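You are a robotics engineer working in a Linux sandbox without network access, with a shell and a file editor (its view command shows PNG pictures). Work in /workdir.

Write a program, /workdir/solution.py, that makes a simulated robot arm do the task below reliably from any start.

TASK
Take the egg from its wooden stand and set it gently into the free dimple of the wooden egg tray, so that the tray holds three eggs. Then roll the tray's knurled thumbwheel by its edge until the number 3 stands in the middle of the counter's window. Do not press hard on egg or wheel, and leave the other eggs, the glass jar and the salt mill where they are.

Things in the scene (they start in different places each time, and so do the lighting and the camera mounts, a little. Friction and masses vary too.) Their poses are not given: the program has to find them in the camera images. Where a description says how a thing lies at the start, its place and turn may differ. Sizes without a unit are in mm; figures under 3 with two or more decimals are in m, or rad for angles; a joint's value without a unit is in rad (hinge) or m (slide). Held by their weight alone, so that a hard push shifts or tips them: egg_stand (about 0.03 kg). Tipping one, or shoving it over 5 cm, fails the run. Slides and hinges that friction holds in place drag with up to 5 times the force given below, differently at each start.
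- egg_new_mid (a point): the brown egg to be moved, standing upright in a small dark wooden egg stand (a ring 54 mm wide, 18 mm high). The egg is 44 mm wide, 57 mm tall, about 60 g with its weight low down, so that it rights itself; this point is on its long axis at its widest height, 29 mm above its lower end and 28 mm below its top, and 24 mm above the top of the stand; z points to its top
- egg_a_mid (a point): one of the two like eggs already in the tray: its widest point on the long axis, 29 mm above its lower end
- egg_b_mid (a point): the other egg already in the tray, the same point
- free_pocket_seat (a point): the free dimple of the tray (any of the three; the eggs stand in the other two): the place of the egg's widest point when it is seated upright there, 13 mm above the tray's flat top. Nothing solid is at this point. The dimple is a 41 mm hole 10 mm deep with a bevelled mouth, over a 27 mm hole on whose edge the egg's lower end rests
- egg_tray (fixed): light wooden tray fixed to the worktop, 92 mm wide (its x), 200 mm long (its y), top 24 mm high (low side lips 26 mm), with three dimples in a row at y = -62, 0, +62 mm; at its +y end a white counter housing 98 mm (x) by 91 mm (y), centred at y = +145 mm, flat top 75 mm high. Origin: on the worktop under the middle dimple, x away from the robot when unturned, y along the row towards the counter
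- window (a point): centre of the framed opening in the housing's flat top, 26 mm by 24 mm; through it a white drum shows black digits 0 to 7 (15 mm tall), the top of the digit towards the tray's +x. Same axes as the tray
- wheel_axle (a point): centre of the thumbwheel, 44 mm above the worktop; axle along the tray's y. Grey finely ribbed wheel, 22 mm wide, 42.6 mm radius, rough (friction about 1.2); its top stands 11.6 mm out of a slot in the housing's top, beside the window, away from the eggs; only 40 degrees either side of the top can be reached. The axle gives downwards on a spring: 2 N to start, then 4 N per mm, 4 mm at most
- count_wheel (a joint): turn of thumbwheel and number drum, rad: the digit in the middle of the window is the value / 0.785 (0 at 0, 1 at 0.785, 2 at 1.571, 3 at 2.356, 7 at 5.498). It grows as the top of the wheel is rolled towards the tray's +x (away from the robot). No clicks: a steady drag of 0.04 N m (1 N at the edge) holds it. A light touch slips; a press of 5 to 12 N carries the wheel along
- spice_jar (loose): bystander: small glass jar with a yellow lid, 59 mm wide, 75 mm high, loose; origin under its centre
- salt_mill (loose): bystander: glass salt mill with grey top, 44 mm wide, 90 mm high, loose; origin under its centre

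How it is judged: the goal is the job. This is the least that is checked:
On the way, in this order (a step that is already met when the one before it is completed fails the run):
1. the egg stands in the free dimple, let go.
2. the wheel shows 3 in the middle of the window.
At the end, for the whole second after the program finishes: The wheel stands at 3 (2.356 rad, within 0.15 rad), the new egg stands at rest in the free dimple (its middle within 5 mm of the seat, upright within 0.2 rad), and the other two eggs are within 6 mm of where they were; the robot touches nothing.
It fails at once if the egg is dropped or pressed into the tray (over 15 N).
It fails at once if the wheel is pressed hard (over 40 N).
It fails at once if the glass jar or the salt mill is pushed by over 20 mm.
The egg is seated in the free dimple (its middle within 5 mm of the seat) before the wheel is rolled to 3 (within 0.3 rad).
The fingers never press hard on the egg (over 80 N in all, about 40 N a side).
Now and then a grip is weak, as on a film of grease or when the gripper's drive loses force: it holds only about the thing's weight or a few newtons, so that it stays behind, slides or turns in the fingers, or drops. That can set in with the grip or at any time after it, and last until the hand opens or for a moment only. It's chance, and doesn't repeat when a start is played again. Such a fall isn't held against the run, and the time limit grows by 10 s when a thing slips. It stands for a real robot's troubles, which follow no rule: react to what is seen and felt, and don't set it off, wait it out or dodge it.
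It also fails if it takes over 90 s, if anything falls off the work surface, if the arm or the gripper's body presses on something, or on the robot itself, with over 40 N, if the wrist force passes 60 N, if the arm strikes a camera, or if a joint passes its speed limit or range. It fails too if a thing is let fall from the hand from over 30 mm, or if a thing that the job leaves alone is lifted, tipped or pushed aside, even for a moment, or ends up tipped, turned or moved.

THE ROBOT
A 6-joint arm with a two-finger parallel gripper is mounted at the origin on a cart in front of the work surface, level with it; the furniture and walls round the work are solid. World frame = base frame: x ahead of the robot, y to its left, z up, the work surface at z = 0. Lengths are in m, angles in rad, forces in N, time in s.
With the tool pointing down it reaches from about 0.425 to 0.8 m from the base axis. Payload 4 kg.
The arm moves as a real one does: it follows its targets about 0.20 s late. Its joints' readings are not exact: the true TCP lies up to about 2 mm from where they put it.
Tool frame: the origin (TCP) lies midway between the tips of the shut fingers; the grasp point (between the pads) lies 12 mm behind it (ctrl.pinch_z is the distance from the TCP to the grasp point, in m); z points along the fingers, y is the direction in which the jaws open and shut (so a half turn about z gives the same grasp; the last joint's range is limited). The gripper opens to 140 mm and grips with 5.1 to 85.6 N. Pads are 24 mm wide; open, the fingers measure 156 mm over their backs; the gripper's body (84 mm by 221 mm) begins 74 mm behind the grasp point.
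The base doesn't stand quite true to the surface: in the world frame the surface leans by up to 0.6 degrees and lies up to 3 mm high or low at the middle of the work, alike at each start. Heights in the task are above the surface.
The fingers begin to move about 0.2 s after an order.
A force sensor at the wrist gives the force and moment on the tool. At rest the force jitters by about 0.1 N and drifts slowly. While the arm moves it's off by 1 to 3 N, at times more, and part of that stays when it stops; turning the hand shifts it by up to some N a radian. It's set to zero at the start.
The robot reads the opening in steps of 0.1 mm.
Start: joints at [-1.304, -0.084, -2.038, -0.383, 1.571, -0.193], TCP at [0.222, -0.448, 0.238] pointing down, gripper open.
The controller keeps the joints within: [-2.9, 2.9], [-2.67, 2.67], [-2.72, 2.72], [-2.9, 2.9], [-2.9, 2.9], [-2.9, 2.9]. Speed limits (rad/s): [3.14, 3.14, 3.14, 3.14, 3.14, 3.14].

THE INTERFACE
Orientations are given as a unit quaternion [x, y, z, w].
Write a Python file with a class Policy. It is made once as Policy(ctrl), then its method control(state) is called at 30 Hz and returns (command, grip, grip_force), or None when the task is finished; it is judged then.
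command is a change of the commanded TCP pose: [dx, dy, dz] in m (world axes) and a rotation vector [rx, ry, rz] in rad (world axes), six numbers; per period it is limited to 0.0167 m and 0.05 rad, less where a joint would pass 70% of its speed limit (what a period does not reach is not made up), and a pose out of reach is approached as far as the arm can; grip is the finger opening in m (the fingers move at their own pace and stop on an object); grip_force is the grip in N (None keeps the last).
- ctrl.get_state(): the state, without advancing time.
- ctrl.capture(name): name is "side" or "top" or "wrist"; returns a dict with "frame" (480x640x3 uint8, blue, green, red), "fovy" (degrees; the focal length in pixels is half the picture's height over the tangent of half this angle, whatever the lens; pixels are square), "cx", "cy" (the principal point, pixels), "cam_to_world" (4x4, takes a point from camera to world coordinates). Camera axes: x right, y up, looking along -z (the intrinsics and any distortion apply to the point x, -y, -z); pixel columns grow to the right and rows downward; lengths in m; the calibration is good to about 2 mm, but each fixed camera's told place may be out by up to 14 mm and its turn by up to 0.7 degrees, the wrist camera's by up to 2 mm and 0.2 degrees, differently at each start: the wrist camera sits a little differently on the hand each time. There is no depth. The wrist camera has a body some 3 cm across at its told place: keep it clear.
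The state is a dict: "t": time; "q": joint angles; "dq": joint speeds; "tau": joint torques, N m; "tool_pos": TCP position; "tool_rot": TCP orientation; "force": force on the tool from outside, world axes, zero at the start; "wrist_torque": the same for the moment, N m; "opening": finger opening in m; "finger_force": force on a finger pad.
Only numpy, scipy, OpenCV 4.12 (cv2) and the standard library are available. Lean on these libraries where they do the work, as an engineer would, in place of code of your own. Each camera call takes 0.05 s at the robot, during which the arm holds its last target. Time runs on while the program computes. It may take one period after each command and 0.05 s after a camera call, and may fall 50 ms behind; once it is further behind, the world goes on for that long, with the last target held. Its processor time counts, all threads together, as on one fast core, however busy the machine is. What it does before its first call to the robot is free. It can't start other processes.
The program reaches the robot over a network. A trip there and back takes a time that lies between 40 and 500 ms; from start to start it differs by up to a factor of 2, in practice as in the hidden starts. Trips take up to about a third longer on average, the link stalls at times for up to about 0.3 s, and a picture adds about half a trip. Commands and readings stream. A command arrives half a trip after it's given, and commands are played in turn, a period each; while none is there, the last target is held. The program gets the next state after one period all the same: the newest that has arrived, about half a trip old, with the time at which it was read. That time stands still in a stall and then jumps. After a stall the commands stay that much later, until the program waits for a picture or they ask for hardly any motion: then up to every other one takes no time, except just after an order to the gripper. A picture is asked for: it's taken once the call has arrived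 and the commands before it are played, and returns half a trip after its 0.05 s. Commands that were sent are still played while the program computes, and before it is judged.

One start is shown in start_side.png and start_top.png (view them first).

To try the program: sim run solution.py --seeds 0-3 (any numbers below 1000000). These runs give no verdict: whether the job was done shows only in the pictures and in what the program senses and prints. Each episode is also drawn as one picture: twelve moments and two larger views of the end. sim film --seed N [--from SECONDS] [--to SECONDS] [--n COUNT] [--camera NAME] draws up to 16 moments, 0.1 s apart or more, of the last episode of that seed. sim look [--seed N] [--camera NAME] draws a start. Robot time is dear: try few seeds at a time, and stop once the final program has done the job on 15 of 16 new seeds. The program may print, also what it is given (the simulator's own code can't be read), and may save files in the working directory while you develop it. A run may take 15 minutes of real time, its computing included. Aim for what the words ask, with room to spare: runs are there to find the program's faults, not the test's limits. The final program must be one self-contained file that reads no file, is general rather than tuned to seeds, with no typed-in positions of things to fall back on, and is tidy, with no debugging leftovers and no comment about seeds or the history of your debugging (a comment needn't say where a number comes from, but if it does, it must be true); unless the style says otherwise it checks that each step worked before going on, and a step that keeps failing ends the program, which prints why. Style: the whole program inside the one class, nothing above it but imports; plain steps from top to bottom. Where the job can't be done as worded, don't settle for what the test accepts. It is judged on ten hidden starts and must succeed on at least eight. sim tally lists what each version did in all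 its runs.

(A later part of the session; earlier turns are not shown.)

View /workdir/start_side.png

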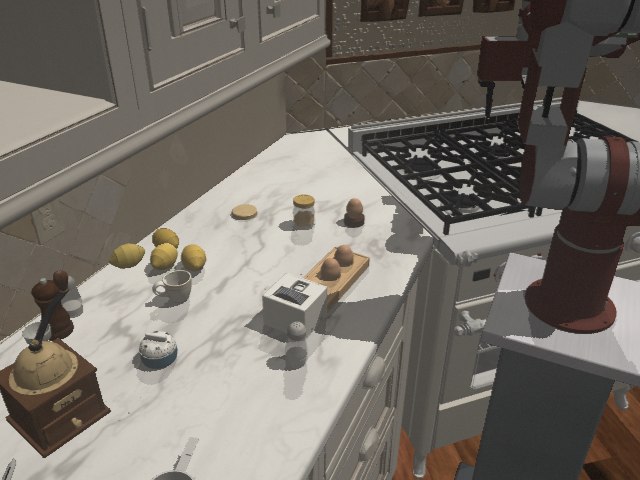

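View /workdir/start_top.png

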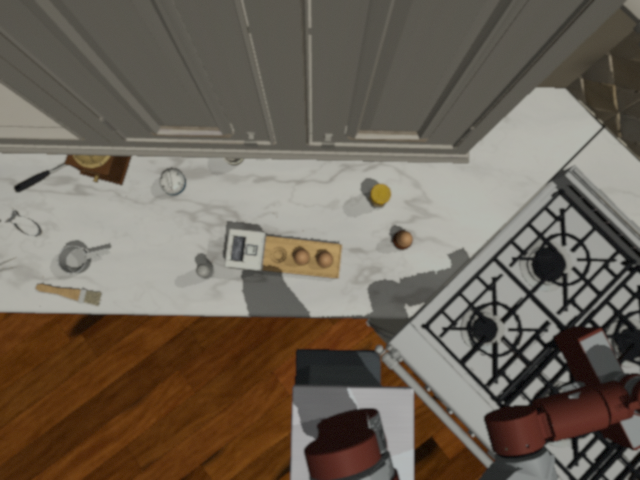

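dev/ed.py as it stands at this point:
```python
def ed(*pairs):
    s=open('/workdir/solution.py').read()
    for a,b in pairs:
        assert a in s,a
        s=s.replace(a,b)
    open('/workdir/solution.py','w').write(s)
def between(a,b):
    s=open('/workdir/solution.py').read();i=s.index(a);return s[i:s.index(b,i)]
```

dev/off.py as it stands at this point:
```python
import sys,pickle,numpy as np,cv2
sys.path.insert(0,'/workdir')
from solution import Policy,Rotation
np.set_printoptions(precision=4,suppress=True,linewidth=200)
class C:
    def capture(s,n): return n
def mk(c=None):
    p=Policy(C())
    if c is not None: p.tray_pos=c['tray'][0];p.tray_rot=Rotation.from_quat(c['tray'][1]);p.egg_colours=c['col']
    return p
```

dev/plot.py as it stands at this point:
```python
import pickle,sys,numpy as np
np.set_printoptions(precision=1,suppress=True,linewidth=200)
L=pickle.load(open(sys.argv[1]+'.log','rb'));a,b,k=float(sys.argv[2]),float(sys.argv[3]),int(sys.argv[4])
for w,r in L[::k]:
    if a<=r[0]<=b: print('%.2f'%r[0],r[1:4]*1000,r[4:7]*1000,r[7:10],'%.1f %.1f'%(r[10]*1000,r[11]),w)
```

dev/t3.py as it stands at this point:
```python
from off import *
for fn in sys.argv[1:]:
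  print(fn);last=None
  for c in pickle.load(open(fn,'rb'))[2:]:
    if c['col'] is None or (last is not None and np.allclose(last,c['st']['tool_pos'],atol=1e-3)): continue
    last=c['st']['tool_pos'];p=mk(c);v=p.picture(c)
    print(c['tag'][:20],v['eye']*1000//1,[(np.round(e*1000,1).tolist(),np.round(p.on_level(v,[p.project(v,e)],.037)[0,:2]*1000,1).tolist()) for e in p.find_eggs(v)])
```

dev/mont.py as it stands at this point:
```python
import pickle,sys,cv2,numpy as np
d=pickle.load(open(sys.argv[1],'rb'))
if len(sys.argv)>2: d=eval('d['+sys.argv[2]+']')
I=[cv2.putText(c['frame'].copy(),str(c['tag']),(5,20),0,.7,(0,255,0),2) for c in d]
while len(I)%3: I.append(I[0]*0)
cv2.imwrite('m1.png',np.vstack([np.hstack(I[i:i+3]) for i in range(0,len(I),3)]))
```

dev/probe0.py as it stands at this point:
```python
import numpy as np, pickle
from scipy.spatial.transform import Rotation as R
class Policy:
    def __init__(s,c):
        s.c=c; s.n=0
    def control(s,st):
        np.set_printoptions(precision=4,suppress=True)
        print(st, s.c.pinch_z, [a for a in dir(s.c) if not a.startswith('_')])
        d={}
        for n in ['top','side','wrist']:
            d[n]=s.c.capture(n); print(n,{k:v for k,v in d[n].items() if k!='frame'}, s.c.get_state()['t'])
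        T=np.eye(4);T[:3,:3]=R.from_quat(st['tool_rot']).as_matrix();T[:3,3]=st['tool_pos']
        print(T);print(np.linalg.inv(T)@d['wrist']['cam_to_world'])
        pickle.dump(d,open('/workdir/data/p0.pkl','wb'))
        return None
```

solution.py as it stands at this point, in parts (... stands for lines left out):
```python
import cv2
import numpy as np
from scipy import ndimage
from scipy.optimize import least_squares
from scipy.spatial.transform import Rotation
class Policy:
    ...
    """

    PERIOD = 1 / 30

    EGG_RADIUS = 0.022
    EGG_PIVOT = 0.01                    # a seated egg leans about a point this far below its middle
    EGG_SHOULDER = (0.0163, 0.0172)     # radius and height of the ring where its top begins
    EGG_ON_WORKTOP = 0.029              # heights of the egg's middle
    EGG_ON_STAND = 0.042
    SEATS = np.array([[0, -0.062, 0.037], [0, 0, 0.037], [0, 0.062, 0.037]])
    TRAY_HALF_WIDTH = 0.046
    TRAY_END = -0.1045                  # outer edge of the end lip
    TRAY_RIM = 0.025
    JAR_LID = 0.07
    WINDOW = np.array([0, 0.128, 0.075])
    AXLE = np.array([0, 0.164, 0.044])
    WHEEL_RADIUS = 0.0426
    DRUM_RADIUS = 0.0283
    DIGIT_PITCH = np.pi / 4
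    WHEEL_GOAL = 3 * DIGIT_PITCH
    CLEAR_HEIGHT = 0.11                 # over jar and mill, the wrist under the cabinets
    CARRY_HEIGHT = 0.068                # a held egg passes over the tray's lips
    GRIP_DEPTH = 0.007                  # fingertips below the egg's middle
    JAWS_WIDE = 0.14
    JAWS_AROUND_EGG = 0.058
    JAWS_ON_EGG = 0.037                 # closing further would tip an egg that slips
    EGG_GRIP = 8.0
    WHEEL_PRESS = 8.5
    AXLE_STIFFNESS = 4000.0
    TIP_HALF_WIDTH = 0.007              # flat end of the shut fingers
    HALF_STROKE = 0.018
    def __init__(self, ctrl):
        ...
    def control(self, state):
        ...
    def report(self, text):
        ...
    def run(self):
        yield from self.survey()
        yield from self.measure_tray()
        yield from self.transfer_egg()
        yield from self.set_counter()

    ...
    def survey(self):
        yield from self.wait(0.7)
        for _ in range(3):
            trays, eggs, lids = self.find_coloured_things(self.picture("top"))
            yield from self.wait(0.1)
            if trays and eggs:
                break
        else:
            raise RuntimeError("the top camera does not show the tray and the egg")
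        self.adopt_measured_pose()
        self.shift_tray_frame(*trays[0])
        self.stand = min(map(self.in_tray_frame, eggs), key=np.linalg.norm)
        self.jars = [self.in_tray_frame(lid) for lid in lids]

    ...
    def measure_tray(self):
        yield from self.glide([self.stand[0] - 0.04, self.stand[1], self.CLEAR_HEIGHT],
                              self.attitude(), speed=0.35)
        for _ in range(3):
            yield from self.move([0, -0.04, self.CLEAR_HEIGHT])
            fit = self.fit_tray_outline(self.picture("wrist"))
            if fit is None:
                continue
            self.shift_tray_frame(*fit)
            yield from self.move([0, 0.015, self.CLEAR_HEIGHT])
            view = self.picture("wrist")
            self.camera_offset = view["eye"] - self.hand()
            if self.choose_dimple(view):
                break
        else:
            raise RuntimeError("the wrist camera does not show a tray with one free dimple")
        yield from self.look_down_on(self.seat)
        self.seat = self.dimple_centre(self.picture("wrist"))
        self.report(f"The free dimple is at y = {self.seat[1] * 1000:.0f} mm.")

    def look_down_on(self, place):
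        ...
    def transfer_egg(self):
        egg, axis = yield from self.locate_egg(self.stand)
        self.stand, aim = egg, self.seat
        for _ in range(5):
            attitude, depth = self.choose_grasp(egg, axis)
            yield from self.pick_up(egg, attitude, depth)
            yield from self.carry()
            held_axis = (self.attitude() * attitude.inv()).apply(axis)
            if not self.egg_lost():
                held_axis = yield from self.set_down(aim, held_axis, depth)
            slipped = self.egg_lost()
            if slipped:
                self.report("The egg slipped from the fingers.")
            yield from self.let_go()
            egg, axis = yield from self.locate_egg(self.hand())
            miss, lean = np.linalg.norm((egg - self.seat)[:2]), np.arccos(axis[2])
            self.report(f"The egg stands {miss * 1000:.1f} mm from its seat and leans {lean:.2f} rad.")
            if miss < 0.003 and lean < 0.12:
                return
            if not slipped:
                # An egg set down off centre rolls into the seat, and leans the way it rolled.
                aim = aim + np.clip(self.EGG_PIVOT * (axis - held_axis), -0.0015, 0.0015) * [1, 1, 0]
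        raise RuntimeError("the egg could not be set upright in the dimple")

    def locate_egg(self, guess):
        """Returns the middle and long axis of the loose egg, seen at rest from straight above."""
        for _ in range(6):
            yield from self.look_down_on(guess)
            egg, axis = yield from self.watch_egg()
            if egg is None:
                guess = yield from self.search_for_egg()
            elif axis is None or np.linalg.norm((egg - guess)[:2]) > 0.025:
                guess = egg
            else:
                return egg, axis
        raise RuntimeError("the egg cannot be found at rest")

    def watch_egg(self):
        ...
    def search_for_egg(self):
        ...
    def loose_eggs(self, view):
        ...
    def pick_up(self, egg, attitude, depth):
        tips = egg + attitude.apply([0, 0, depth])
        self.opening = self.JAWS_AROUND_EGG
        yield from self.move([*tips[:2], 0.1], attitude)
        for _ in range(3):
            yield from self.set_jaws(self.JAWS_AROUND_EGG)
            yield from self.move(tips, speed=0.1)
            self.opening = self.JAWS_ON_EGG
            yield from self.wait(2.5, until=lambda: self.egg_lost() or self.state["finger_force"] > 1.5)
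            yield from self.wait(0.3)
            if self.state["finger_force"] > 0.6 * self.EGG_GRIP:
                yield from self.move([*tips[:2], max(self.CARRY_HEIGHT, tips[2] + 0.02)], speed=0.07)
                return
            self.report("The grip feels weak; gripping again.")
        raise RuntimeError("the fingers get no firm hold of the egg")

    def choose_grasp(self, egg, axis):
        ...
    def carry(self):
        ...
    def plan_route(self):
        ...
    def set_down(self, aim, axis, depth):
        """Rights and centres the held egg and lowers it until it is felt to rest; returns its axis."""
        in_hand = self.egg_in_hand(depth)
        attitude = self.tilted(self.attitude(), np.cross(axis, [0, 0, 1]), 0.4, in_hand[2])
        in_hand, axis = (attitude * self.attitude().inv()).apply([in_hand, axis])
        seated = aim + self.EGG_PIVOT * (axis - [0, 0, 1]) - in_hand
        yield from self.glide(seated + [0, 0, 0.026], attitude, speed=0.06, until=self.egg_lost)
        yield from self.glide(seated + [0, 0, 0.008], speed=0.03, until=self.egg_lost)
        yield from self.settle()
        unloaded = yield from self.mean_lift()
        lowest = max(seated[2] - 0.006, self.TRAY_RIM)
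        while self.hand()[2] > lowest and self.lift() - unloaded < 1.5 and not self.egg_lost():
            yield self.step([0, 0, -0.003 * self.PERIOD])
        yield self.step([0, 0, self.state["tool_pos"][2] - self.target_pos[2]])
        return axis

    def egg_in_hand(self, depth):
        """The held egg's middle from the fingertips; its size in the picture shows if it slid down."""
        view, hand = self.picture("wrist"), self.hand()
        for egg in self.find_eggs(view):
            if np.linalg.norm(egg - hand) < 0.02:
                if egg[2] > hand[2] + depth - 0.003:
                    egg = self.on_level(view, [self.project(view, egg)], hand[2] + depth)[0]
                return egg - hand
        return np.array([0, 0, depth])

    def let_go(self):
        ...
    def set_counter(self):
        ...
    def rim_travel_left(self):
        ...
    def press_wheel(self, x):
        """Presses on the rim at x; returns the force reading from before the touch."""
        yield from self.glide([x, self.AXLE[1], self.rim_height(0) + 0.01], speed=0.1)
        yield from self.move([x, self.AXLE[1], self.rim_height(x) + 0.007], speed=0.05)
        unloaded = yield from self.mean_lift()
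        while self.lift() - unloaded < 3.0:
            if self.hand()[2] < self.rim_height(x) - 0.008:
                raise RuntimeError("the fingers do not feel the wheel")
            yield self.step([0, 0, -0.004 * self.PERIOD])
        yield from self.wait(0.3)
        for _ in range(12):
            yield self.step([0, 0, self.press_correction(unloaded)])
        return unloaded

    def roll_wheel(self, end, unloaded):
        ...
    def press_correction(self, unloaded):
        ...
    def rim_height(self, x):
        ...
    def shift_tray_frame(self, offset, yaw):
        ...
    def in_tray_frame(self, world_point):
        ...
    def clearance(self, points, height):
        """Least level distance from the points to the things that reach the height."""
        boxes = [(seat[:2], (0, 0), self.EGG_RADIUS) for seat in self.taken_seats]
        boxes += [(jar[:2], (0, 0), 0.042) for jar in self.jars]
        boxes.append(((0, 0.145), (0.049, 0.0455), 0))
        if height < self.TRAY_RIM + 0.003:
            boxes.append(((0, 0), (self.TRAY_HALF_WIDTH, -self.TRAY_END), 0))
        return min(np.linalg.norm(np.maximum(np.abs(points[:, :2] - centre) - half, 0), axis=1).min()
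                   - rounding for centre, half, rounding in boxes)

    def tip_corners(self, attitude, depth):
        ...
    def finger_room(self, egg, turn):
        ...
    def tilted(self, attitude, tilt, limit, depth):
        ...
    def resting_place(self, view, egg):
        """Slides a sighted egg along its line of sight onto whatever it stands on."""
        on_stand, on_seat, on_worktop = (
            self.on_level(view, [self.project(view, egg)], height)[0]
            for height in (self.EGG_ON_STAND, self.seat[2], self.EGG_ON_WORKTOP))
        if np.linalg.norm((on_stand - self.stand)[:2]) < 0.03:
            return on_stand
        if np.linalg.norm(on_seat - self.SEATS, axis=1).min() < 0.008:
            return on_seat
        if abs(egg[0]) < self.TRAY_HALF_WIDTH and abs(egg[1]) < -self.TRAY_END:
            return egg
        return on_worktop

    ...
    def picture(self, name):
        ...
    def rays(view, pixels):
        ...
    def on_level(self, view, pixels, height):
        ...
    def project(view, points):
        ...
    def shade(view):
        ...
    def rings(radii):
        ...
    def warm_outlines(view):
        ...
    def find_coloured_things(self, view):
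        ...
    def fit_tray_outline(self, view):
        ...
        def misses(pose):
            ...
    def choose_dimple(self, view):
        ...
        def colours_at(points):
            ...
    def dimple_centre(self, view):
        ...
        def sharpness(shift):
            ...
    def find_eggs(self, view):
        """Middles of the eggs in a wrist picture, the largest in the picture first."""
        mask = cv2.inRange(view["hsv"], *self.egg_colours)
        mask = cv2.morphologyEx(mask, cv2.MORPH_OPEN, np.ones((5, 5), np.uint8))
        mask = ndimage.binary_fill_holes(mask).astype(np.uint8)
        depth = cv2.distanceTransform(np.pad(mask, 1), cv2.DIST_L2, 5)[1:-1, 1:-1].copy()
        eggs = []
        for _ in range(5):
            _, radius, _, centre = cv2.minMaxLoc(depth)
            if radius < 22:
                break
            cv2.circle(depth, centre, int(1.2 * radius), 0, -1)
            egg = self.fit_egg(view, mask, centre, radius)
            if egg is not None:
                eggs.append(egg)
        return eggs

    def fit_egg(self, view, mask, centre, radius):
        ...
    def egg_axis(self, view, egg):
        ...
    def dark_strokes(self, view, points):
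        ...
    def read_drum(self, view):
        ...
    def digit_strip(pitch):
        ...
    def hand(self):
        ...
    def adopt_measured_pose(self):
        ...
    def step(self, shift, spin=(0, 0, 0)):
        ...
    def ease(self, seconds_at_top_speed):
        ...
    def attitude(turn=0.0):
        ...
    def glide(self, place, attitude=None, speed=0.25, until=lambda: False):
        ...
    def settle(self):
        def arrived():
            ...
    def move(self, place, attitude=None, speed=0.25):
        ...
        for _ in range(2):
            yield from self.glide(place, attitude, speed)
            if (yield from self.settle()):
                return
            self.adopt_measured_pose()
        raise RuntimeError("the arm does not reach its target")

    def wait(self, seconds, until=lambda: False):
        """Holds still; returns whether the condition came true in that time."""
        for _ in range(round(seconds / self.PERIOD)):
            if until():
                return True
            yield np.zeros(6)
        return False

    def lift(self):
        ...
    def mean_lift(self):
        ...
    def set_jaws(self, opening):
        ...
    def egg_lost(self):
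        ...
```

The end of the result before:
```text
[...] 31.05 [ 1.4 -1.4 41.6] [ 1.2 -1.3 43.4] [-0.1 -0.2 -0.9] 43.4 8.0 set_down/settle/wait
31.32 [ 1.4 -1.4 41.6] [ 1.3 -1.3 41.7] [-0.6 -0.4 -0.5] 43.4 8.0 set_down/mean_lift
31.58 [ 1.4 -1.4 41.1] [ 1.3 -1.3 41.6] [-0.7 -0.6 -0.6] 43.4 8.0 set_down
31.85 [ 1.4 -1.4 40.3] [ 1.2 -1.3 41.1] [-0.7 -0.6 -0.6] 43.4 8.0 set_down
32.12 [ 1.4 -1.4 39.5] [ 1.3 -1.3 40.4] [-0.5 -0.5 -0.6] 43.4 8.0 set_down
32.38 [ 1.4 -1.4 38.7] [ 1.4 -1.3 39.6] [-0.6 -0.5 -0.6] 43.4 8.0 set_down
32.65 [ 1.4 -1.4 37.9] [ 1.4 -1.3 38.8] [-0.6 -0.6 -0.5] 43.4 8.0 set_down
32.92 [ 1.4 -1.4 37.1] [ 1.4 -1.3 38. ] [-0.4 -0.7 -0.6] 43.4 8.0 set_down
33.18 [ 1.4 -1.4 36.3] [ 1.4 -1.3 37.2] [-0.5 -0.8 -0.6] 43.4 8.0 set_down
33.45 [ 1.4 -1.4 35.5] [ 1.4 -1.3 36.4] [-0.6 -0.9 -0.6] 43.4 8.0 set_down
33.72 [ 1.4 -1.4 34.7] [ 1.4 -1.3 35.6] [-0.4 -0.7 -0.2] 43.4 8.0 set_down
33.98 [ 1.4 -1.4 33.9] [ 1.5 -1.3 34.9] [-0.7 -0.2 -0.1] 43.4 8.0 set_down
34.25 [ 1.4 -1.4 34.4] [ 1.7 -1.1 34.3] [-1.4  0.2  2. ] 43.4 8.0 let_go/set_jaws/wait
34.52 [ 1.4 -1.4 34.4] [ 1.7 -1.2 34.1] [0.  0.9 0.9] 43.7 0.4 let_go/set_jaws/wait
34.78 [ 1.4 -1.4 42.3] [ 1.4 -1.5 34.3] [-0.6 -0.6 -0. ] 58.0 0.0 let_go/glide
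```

```bash
cd /workdir; cat > dev/e7.py <<'E'
from ed import *
ed(('EGG_ON_WORKTOP = 0.029','EGG_ON_WORKTOP = 0.023'),
(between('        yield from self.glide(seated + [0, 0, 0.026]','        yield self.step([0, 0, self.state'),'''        width = max(self.state["opening"], self.JAWS_ON_EGG + 0.002)
        for above, speed in ((0.026, 0.06), (0.008, 0.03)):
            yield from self.glide(seated + [0, 0, above], attitude, speed,
                                  until=lambda: self.state["opening"] < width - 0.0005)
        yield from self.settle()
        unloaded = yield from self.mean_lift()
        lowest = max(seated[2] - 0.008, self.TRAY_RIM - 0.002)
        yield from self.creep_down(lowest, lead=0.001,
                                   until=lambda: self.lift() - unloaded > 1.5 or self.egg_lost())
'''),
(between('        while self.lift() - unloaded < 3.0','        yield from self.wait(0.3)\n        for _ in range(12)'),'''        if not (yield from self.creep_down(self.rim_height(x) - 0.008, lead=0.0016,
                                           until=lambda: self.lift() - unloaded > 3.0)):
            raise RuntimeError("the fingers do not feel the wheel")
'''),
('    def wait(self','''    def creep_down(self, lowest, lead, until):
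        """Lowers the hand; returns whether the condition came true above the lowest height.

        The command never runs more than the lead ahead of the arm, which bounds the
        force of the touch however late the readings come.
        """
        for _ in range(round(15 / self.PERIOD)):
            if until() or self.hand()[2] < lowest:
                break
            ahead = self.state["tool_pos"][2] - self.target_pos[2]
            yield self.step([0, 0, -np.clip(lead - ahead, 0, 0.004 * self.PERIOD)])
        return until()

    def wait(self'''),
('''[self.stand[0] - 0.04, self.stand[1], self.CLEAR_HEIGHT],
                              self.attitude()''','[*self.stand[:2], self.CLEAR_HEIGHT], self.attitude()'),
('''        return min(np.linalg.norm(np.max''','''        if height < 0.021:
            boxes.append((self.stand[:2], (0, 0), 0.027))
        return min(np.linalg.norm(np.max'''),
(between('        on_stand, on_seat, on_worktop','        if np.linalg.norm((on_stand'),'''        height_on_tray = np.clip(egg[2], self.seat[2] + 0.003, self.TRAY_RIM + self.EGG_ON_WORKTOP)
        on_stand, on_seat, on_tray, on_worktop = (
            self.on_level(view, [self.project(view, egg)], height)[0]
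            for height in (self.EGG_ON_STAND, self.seat[2], height_on_tray, self.EGG_ON_WORKTOP))
'''),('''            return egg
        return on_worktop''','''            return on_tray
        return on_worktop'''),
('''        for _ in range(3):
            yield from self.set_jaws''','''        for _ in range(5):
            yield from self.set_jaws'''),
('''< 0.04:
                yield from''','''< 0.04:
                self.opening = 0.02
                yield from'''),
)
E
python3 dev/e7.py
cat > dev/inj2.py <<'E'
Inj=Policy
class Policy(Inj):
    fooled=False
    def locate_egg(s,g):
        if s.n and not s.fooled: s.fooled=True; g=g+[0,0.2,0]
        return (yield from Inj.locate_egg(s,g))
E
(cat solution.py dev/wrap.py dev/inj.py dev/inj2.py; echo DIST=0.15) > dev/drop1.py; (cat solution.py dev/wrap.py dev/inj.py; echo DIST=0.062) > dev/drop2.py
sim run dev/drop1.py --seeds 8; sim run dev/drop2.py --seeds 9
for s in $(seq 20 39); do sim look --seed $s --camera top; done | awk '{print $2}' > dev/looks.txt
cat > dev/t9.py <<'E'
from off import *
c=pickle.load(open('data/p0.pkl','rb'))['top'];T=[]
for f in open('dev/looks.txt').read().split():
    c['frame']=cv2.imread(f);p=mk();t,e,l=p.find_coloured_things(p.picture(c));print(f[-11:],[(a[:2].round(2),round(float(b),2)) for a,b in t],np.round(e,2).tolist(),np.round(l,2).tolist());T.append(c['frame'][140:340,150:530])
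cv2.imwrite('m1.png',np.vstack([np.hstack(T[i:i+4]) for i in range(0,len(T),4)]))
E
python3 dev/t9.py
```

View /workdir/m1.png

```text
seed 8: ran (64.71 s, 0.05 s of it while the program computed)
  peaks (forces smoothed over 0.04 s; joint_speed as a share of its limit): {'wrist_N': 23.29, 'joint_speed': 0.29}
  printed:
      9.3 s  The free dimple is at y = -61 mm.
    INJECT 17.6 [ 0.0273 -0.2044  0.068 ]
     19.1 s  The egg slipped from the fingers.
     28.7 s  The egg stands 137.5 mm from its seat and leans 0.03 rad.
       inhand [array([0.0013, 0.0007, 0.0134])]
     44.8 s  The egg stands 0.1 mm from its seat and leans 0.05 rad.
     46.8 s  The counter reads 0.89.
     54.4 s  The counter reads 2.00.
     62.7 s  The counter reads 3.00.
     63.3 s  Done.
    /workdir/data/r_46_16.pkl [0.4607 0.1574 0.    ] 0.18087021837891845 [ 0.0411 -0.2786  0.042 ] [array([ 0.1121, -0.2318,  0.07  ])]
seed 8 drawn, picture: /workdir/pics/film_18_8.png
1 run
seed 9: ran (71.7 s)
  peaks (forces smoothed over 0.04 s; joint_speed as a share of its limit): {'wrist_N': 10.7, 'joint_speed': 0.31}
  printed:
      9.2 s  The free dimple is at y = 0 mm.
    INJECT 19.175 [0.0608 0.0003 0.068 ]
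     20.2 s  The egg slipped from the fingers.
     24.5 s  The egg stands 95.0 mm from its seat and leans 0.06 rad.
       inhand [array([-0.0001,  0.001 ,  0.0152])]
     39.7 s  The egg stands 2.5 mm from its seat and leans 0.25 rad.
       inhand [array([-0.0006,  0.0004,  0.0052])]
     53.0 s  The egg stands 0.7 mm from its seat and leans 0.05 rad.
     54.6 s  The counter reads 1.43.
     62.5 s  The counter reads 2.55.
     69.6 s  The counter reads 3.00.
     70.3 s  Done.
    /workdir/data/r_49_7.pkl [0.4916 0.0732 0.    ] 0.17540006109942793 [ 0.0047 -0.2298  0.042 ] [array([ 0.1619, -0.1222,  0.07  ])]
seed 9 drawn, picture: /workdir/pics/film_19_9.png
1 run
look_11.png [(array([0.43, 0.11]), 0.03)] [] [[0.63, -0.03, 0.07]]
look_12.png [(array([0.44, 0.13]), -0.28)] [[0.46, -0.13, 0.0]] [[0.56, 0.01, 0.07]]
look_13.png [(array([0.53, 0.12]), 0.28)] [[0.44, -0.12, 0.0]] [[0.61, -0.03, 0.07]]
look_14.png [(array([0.39, 0.26]), -0.02)] [[0.53, -0.17, 0.0]] [[0.58, -0.02, 0.07]]
look_15.png [(array([0.51, 0.13]), -0.18)] [[0.53, -0.26, 0.0]] [[0.65, 0.0, 0.07]]
look_16.png [(array([0.43, 0.06]), -0.12)] [[0.5, -0.22, 0.0]] [[0.62, -0.03, 0.07]]
look_17.png [(array([0.44, 0.08]), 0.11)] [[0.47, -0.16, 0.0]] [[0.62, -0.04, 0.07]]
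look_18.png [(array([0.47, 0.1 ]), -0.14)] [[0.48, -0.19, 0.0]] [[0.63, -0.01, 0.07]]
look_19.png [(array([0.46, 0.17]), -0.28)] [[0.58, -0.16, 0.0]] [[0.62, -0.03, 0.07]]
look_20.png [(array([0.4, 0.1]), -0.16)] [[0.44, -0.22, 0.0]] [[0.57, -0.02, 0.07]]
look_21.png [(array([0.44, 0.09]), 0.02)] [[0.4, -0.08, 0.0]] [[0.62, -0.02, 0.07]]
look_22.png [(array([0.47, 0.06]), -0.02)] [[0.48, -0.17, 0.0]] [[0.62, -0.06, 0.07]]
look_23.png [(array([0.46, 0.22]), -0.31)] [[0.38, -0.15, 0.0]] [[0.67, -0.05, 0.07]]
look_24.png [(array([0.42, 0.1 ]), -0.16)] [[0.5, -0.21, 0.0]] [[0.58, -0.05, 0.07]]
look_25.png [(array([0.43, 0.15]), 0.1)] [[0.46, -0.1, 0.0]] [[0.63, -0.03, 0.07]]
look_26.png [(array([0.43, 0.1 ]), 0.24)] [[0.54, -0.25, 0.0]] [[0.6, 0.04, 0.07]]
look_27.png [(array([0.41, 0.08]), -0.07)] [[0.54, -0.26, 0.0]] [[0.6, -0.02, 0.07]]
look_28.png [(array([0.44, 0.12]), 0.09)] [[0.52, -0.21, 0.0]] [[0.55, -0.09, 0.07]]
look_29.png [(array([0.43, 0.07]), 0.06)] [[0.43, -0.11, 0.0]] [[0.61, -0.04, 0.07]]
look_30.png [(array([0.46, 0.1 ]), -0.12)] [[0.5, -0.12, 0.0]] [[0.63, -0.0, 0.07]]
```

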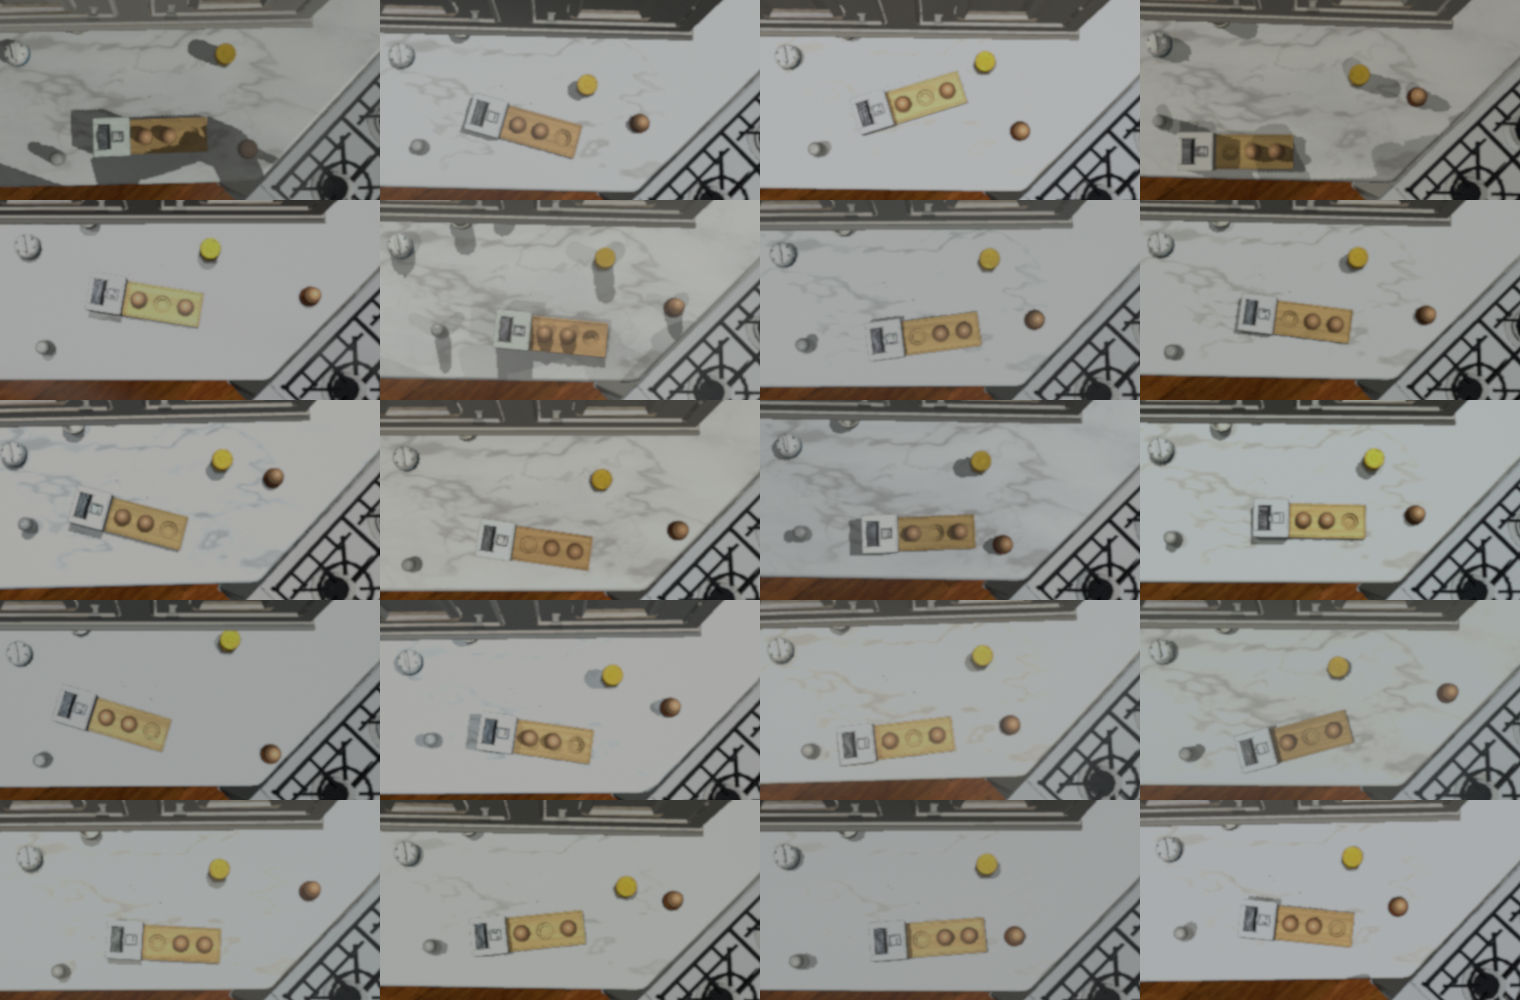

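```bash
cd /workdir; python3 dev/plot.py data/r_46_16.pkl 37 44 5; python3 dev/plot.py data/r_49_7.pkl 34 38 5; python3 dev/t3.py data/r_46_16.pkl data/r_49_7.pkl | grep -v -E "roll|move/set"; python3 - <<'E'
import sys;sys.path.insert(0,'dev')
from off import *
c=pickle.load(open('data/p0.pkl','rb'))['top'];c['frame']=cv2.imread('pics/look_11.png');p=mk();v=p.picture(c)
print(v['hsv'][288,384:414:2].T.round(2))
for o in p.warm_outlines(v):
    print(o.mean(0).round(),cv2.minAreaRect(p.on_level(v,o,.029)[:,:2].astype('f4')))
S=pickle.load(open('data/r_50_10.pkl','rb'));A=[c for c in S if c['tag'][:4] in('24.9','33.7')]
S=pickle.load(open('data/r_46_16.pkl','rb'));A+=[c for c in S if 20<c['st']['t']<38][::2]
S=pickle.load(open('data/r_49_7.pkl','rb'));A+=[c for c in S if 20<c['st']['t']<34][::3]
pickle.dump(A,open('data/tmp.pkl','wb'))
E
python3 dev/mont.py data/tmp.pkl
```

View /workdir/m1.png

```text
37.00 [ -1.1 -64.6  43.2] [ -0.7 -64.6  52.1] [-1.1  0.7 -0. ] 43.4 8.0 set_down/glide
37.17 [ -1.1 -64.6  39.5] [ -0.5 -64.7  47.3] [-0.4  0.7 -0.1] 43.4 8.0 set_down/glide
37.33 [ -1.1 -64.6  38.1] [ -1.  -64.6  42.7] [-0.7  1.1 -0.4] 43.4 8.0 set_down/glide
37.51 [ -1.1 -64.6  38.1] [ -1.1 -64.6  39.3] [-0.8  0.9 -0.2] 43.4 8.0 set_down/settle/wait
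37.67 [ -1.1 -64.6  38.1] [ -1.  -64.6  38.4] [-0.8  1.2 -0.3] 43.4 8.0 set_down/mean_lift
37.84 [ -1.1 -64.6  38.1] [ -1.  -64.6  38.3] [-0.8  0.7 -0.3] 43.4 8.0 set_down/mean_lift
38.00 [ -1.1 -64.6  37.4] [ -1.1 -64.6  38.2] [-0.7  1.1 -0.3] 43.4 8.0 set_down/creep_down
38.17 [ -1.1 -64.6  36.9] [ -1.1 -64.5  37.9] [-0.5  0.8 -0.5] 43.4 8.0 set_down/creep_down
38.34 [ -1.1 -64.6  36.3] [ -1.1 -64.5  37.3] [-0.9  1.1 -0.4] 43.4 8.0 set_down/creep_down
38.51 [ -1.1 -64.6  35.8] [ -1.1 -64.5  36.8] [-0.5  1.1 -0.6] 43.4 8.0 set_down/creep_down
38.67 [ -1.1 -64.6  35.2] [ -1.1 -64.5  36.2] [-0.6  1.1 -0.3] 43.4 8.0 set_down/creep_down
38.84 [ -1.1 -64.6  34.6] [ -1.1 -64.5  35.6] [-0.5  0.8 -0.4] 43.4 8.0 set_down/creep_down
39.01 [ -1.1 -64.6  34.1] [ -1.1 -64.5  35.1] [-0.9  0.9 -0.3] 43.4 8.0 set_down/creep_down
39.17 [ -1.1 -64.6  33.5] [ -1.1 -64.5  34.5] [-0.6  1.2 -0.2] 43.4 8.0 set_down/creep_down
39.34 [ -1.1 -64.6  32.9] [ -1.1 -64.5  33.9] [-0.4  1.  -0.1] 43.4 8.0 set_down/creep_down
39.51 [ -1.1 -64.6  32.4] [ -1.2 -64.5  33.4] [-0.5  0.9 -0.6] 43.4 8.0 set_down/creep_down
39.67 [ -1.1 -64.6  31.8] [ -1.2 -64.5  32.8] [-0.9  1.1 -0.3] 43.6 4.1 set_down/creep_down
39.80 [ -1.1 -64.6  31.3] [ -1.2 -64.5  32.3] [-1.   1.4 -0. ] 43.6 3.9 set_down/creep_down
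40.01 [ -1.1 -64.6  31.1] [ -1.1 -64.5  31.7] [-0.7  1.3  0.1] 43.6 3.9 set_down/creep_down
40.17 [ -1.1 -64.6  30.5] [ -1.2 -64.5  31.5] [-0.6  1.3  0.4] 43.6 3.9 set_down/creep_down
40.34 [ -1.1 -64.6  30.1] [ -1.2 -64.5  31.1] [-0.7  1.5  0.2] 43.6 3.9 set_down/creep_down
40.51 [ -1.1 -64.6  29.5] [ -1.3 -64.5  30.5] [-0.7  1.2  0.4] 43.6 3.9 set_down/creep_down
40.67 [ -1.1 -64.6  29.1] [ -1.2 -64.5  30.1] [-0.6  1.2  0.5] 43.6 3.9 set_down/creep_down
40.84 [ -1.1 -64.6  28.5] [ -1.2 -64.6  29.5] [-0.4  0.9  0.4] 43.6 3.9 set_down/creep_down
41.00 [ -1.1 -64.6  28.1] [ -1.2 -64.6  29.1] [-0.6  1.1  0.4] 43.6 3.9 set_down/creep_down
41.17 [ -1.1 -64.6  27.5] [ -1.2 -64.6  28.5] [-0.9  1.   0.5] 43.6 3.9 set_down/creep_down
41.34 [ -1.1 -64.6  27. ] [ -1.2 -64.6  28. ] [-1.   1.   0.3] 43.6 3.9 set_down/creep_down
41.51 [ -1.1 -64.6  26.5] [ -1.2 -64.6  27.5] [-0.8  0.9  0.3] 43.6 3.9 set_down/creep_down
41.67 [ -1.1 -64.6  26.1] [ -1.1 -64.6  27.1] [-0.8  1.1  0.6] 43.6 3.9 set_down/creep_down
41.84 [ -1.1 -64.6  26.9] [ -0.8 -64.6  26.8] [-1.3  1.   2.5] 43.7 4.2 let_go/set_jaws/wait
42.01 [ -1.1 -64.6  26.9] [ -0.6 -64.6  26.8] [-1.2  1.1  3. ] 43.7 3.9 let_go/set_jaws/wait
42.17 [ -1.1 -64.6  26.9] [ -1.6 -64.7  26.7] [-17.3   1.6  18.1] 47.7 9.1 let_go/set_jaws/wait
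42.34 [ -1.1 -64.6  26.9] [ -1.3 -64.7  26.8] [-11.4   1.4  13.2] 55.7 6.5 let_go/set_jaws/wait
42.51 [ -1.1 -64.6  34.3] [ -1.4 -64.7  26.8] [-12.6   0.9  14.1] 57.8 7.1 let_go/glide
42.67 [ -1.1 -64.6  53.7] [ -1.6 -64.7  27. ] [-2.9  0.7  3.2] 58.0 1.7 let_go/glide
42.83 [ -1.1 -64.6  78.4] [ -1.9 -64.5  33.4] [-1.3  0.3  0.4] 58.0 0.0 let_go/glide
43.01 [ -1.1 -64.6  99.6] [ -2.  -64.5  52. ] [-1.2  2.9 -0.7] 58.0 0.0 let_go/glide
43.17 [ -1.1 -64.6 109.7] [ -1.5 -64.5  75.5] [-1.3  2.4  1.2] 58.0 0.0 let_go/glide
43.34 [ -0.1 -50.5 110. ] [ -1.2 -64.5  96.3] [ 0.1  1.1 -0.1] 58.0 0.0 locate_egg/locate_egg/look_down_on/move/glide
43.51 [  2.7 -10.9 110. ] [ -1.1 -64.3 107.1] [-1.   0.  -0.2] 58.0 0.0 locate_egg/locate_egg/look_down_on/move/glide
43.67 [  4.1  10.3 110. ] [ -0.4 -49.8 108.9] [-1.7 -0.3 -0.5] 71.8 0.0 locate_egg/locate_egg/look_down_on/move/glide
43.84 [  4.1  10.3 110. ] [  2.  -14.9 109.5] [-2.1  4.1 -0.7] 109.6 0.0 locate_egg/locate_egg/look_down_on/move/settle/wait
44.00 [  4.1  10.3 110. ] [  3.2   4.6 109.5] [-0.8  2.1 -0.1] 137.6 0.0 locate_egg/locate_egg/look_down_on/move/settle/wait
34.09 [ 0.7 -4.6 36.1] [ 0.7 -4.6 37.1] [-0.7 -0.8 -0.8] 43.4 8.0 set_down/creep_down
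34.26 [ 0.7 -4.6 35.6] [ 0.7 -4.6 36.6] [-0.2 -0.8 -0.9] 43.4 8.0 set_down/creep_down
34.42 [ 0.7 -4.6 35. ] [ 0.7 -4.6 36. ] [-0.4 -0.7 -0.8] 43.4 8.0 set_down/creep_down
34.59 [ 0.7 -4.6 34.5] [ 0.7 -4.6 35.5] [-0.3 -0.7 -1. ] 43.4 8.0 set_down/creep_down
34.76 [ 0.7 -4.6 34. ] [ 0.7 -4.6 35. ] [-0.5 -0.8 -0.8] 43.4 8.0 set_down/creep_down
34.92 [ 0.7 -4.6 33.4] [ 0.7 -4.6 34.4] [-0.5 -0.8 -0.8] 43.4 8.0 set_down/creep_down
35.09 [ 0.7 -4.6 32.9] [ 0.7 -4.6 33.9] [-0.4 -0.7 -0.8] 43.4 8.0 set_down/creep_down
35.26 [ 0.7 -4.6 32.4] [ 0.7 -4.6 33.4] [-0.4 -0.5 -0.8] 43.4 8.0 set_down/creep_down
35.42 [ 0.7 -4.6 31.8] [ 0.7 -4.6 32.8] [-0.5 -0.6 -1. ] 43.4 8.0 set_down/creep_down
35.59 [ 0.7 -4.6 31.3] [ 0.7 -4.6 32.3] [-0.7 -0.5 -0.7] 43.4 8.0 set_down/creep_down
35.76 [ 0.7 -4.6 30.8] [ 0.7 -4.6 31.8] [-0.7 -0.6 -0.9] 43.4 8.0 set_down/creep_down
35.92 [ 0.7 -4.6 30.2] [ 0.7 -4.6 31.2] [-0.7 -0.4 -0.7] 43.4 8.0 set_down/creep_down
36.09 [ 0.7 -4.6 29.7] [ 0.7 -4.6 30.7] [-0.5 -0.6 -0.7] 43.4 8.0 set_down/creep_down
36.26 [ 0.7 -4.6 29.2] [ 0.8 -4.5 30.2] [-0.7 -0.  -0.2] 43.4 8.0 set_down/creep_down
36.42 [ 0.7 -4.6 28.8] [ 0.9 -4.3 29.8] [-0.4  0.3  0.4] 43.4 8.0 set_down/creep_down
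36.45 [ 0.7 -4.6 28.7] [ 0.9 -4.3 29.7] [-0.8  0.3  0.4] 43.4 8.0 set_down/creep_down
36.76 [ 0.7 -4.6 29.2] [ 0.9 -4.1 29. ] [-0.4  1.4  0.9] 43.4 8.0 let_go/set_jaws/wait
36.92 [ 0.7 -4.6 29.2] [ 0.9 -4.2 28.9] [-0.3  1.6  1.2] 43.4 8.0 let_go/set_jaws/wait
37.09 [ 0.7 -4.6 29.2] [ 0.4 -5.4 28.7] [-0.8 -1.   0.1] 49.6 0.0 let_go/set_jaws/wait
37.26 [ 0.7 -4.6 32.1] [ 0.2 -5.3 28.8] [-3.6 -1.   3.4] 57.7 1.8 let_go/glide
37.42 [ 0.7 -4.6 48. ] [ 0.4 -4.7 28.8] [-0.5 -0.4 -0.2] 58.0 0.0 let_go/glide
37.59 [ 0.7 -4.6 72.1] [-0.2 -4.6 30.3] [-0.9 -0.8 -1.2] 58.0 0.0 let_go/glide
37.76 [ 0.7 -4.6 95.4] [-0.1 -4.6 41.9] [-0.5  0.4 -1. ] 58.0 0.0 let_go/glide
37.92 [  0.7  -4.6 108.7] [ 0.4 -4.7 63. ] [-1.2  0.2 -0.7] 58.0 0.0 let_go/glide
data/r_46_16.pkl
9.3 look_down_on/mov [  0. -65. 290.] [([0.3, 2.2, 35.5], [0.3, 1.8]), ([0.3, 64.2, 37.9], [0.3, 64.6])]
11.6 locate_egg/loca [  43. -280.  290.] [([41.1, -278.5, 36.6], [41.1, -278.5])]
22.3 locate_egg/loca [  7. 102. 290.] []
23.8 locate_egg/loca [  0.  -2. 290.] [([0.7, 1.4, 37.5], [0.7, 1.4]), ([0.8, 64.2, 35.8], [0.8, 63.9])]
25.5 locate_egg/loca [  14. -115.  291.] [([-0.3, 2.4, 36.8], [-0.3, 2.3])]
27.4 locate_egg/loca [  27. -228.  290.] [([27.4, -194.9, 27.2], [27.4, -196.2])]
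28.3 locate_egg/loca [  27. -198.  290.] [([27.6, -195.6, 27.7], [27.6, -195.6])]
35.9 carry/settle/wa [  -5. -139.  248.] [([1.8, -60.1, 81.4], [3.4, -39.4])]
44.4 locate_egg/loca [ -1. -68. 290.] [([0.5, -60.9, 37.3], [0.5, -60.8]), ([0.3, 2.2, 35.7], [0.3, 1.9]), ([0.3, 64.3, 37.7], [0.3, 64.6])]
data/r_49_7.pkl
9.2 look_down_on/mov [  0.  -3. 290.] [([1.0, 63.1, 36.9], [1.0, 63.1])]
11.4 locate_egg/look [   7. -229.  290.] [([4.6, -229.8, 36.2], [4.7, -229.8])]
22.3 locate_egg/look [  2.  -3. 290.] [([99.3, 1.4, 25.7], [95.1, 1.3]), ([1.0, 63.2, 36.7], [1.0, 63.1])]
24.1 locate_egg/look [100.  -1. 290.] [([96.3, 0.5, 27.1], [96.5, 0.4]), ([0.4, 61.7, 38.7], [-0.3, 62.2])]
31.6 carry/settle/wa [ -4. -77. 249.] [([1.1, 1.2, 83.2], [2.3, 23.0]), ([0.0, -61.6, 36.9], [0.0, -61.6])]
39.3 locate_egg/look [  1.  -8. 291.] [([0.1, 2.5, 36.0], [0.1, 2.5]), ([0.9, 63.1, 37.1], [0.9, 63.1])]
45.4 carry/settle/wa [ -4. -77. 248.] [([0.7, 0.7, 73.2], [1.6, 16.6]), ([0.1, -61.5, 36.5], [0.1, -61.6])]
52.5 locate_egg/look [  1.  -2. 290.] [([0.6, 0.3, 37.5], [0.6, 0.3]), ([1.0, 63.0, 37.0], [1.0, 63.0])]
[[ 92.08  70.52  38.6   33.73  32.29  30.77  30.88  30.5   31.18  31.03  30.9   33.2   52.69  98.18 105.81]
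 [  0.04   0.04   0.09   0.15   0.2    0.23   0.23   0.23   0.24   0.23   0.22   0.16   0.05   0.03   0.03]
 [ 82.82  74.89  62.25  62.14  70.73  75.86  78.64  80.99  82.42  81.87  80.43  85.81 107.31 128.72 139.53]]
[444. 448.] ((0.018418997526168823, -0.22232475876808167), (0.187482550740242, 0.20232129096984863), 88.96743774414062)
[392. 379.] ((0.17200377583503723, -0.07681798934936523), (0.06578400731086731, 0.059848323464393616), 88.94190979003906)
[180. 393.] ((0.12208041548728943, 0.4402413070201874), (0.9941486716270447, 0.3857307434082031), 88.96743774414062)
[ 91. 312.] ((0.3481369614601135, 0.7012578845024109), (0.026264581829309464, 0.020461242645978928), 88.92101287841797)
[ 57. 307.] ((0.3614048361778259, 0.7920981049537659), (0.11179117113351822, 0.02611405961215496), 83.4578857421875)
[398. 289.] ((0.39212721586227417, -0.09329014271497726), (0.028443416580557823, 0.031086409464478493), 88.13697814941406)
[318. 275.] ((0.43330687284469604, 0.11249948292970657), (0.09353751689195633, 0.20331864058971405), 1.7637197971343994)
[374. 194.] ((0.6424665451049805, -0.03851648047566414), (0.05532677844166756, 0.058913104236125946), 88.45027160644531)
[ 92. 182.] ((0.6826080083847046, 0.7155066132545471), (0.1648055464029312, 0.06173168122768402), 88.8780517578125)
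[579.  82.] ((0.9366496801376343, -0.5980448126792908), (0.024151939898729324, 0.04499656334519386), 86.17459106445312)
[616.  74.] ((0.9673882722854614, -0.6998341083526611), (0.12058795243501663, 0.22355708479881287), 85.48685455322266)
```

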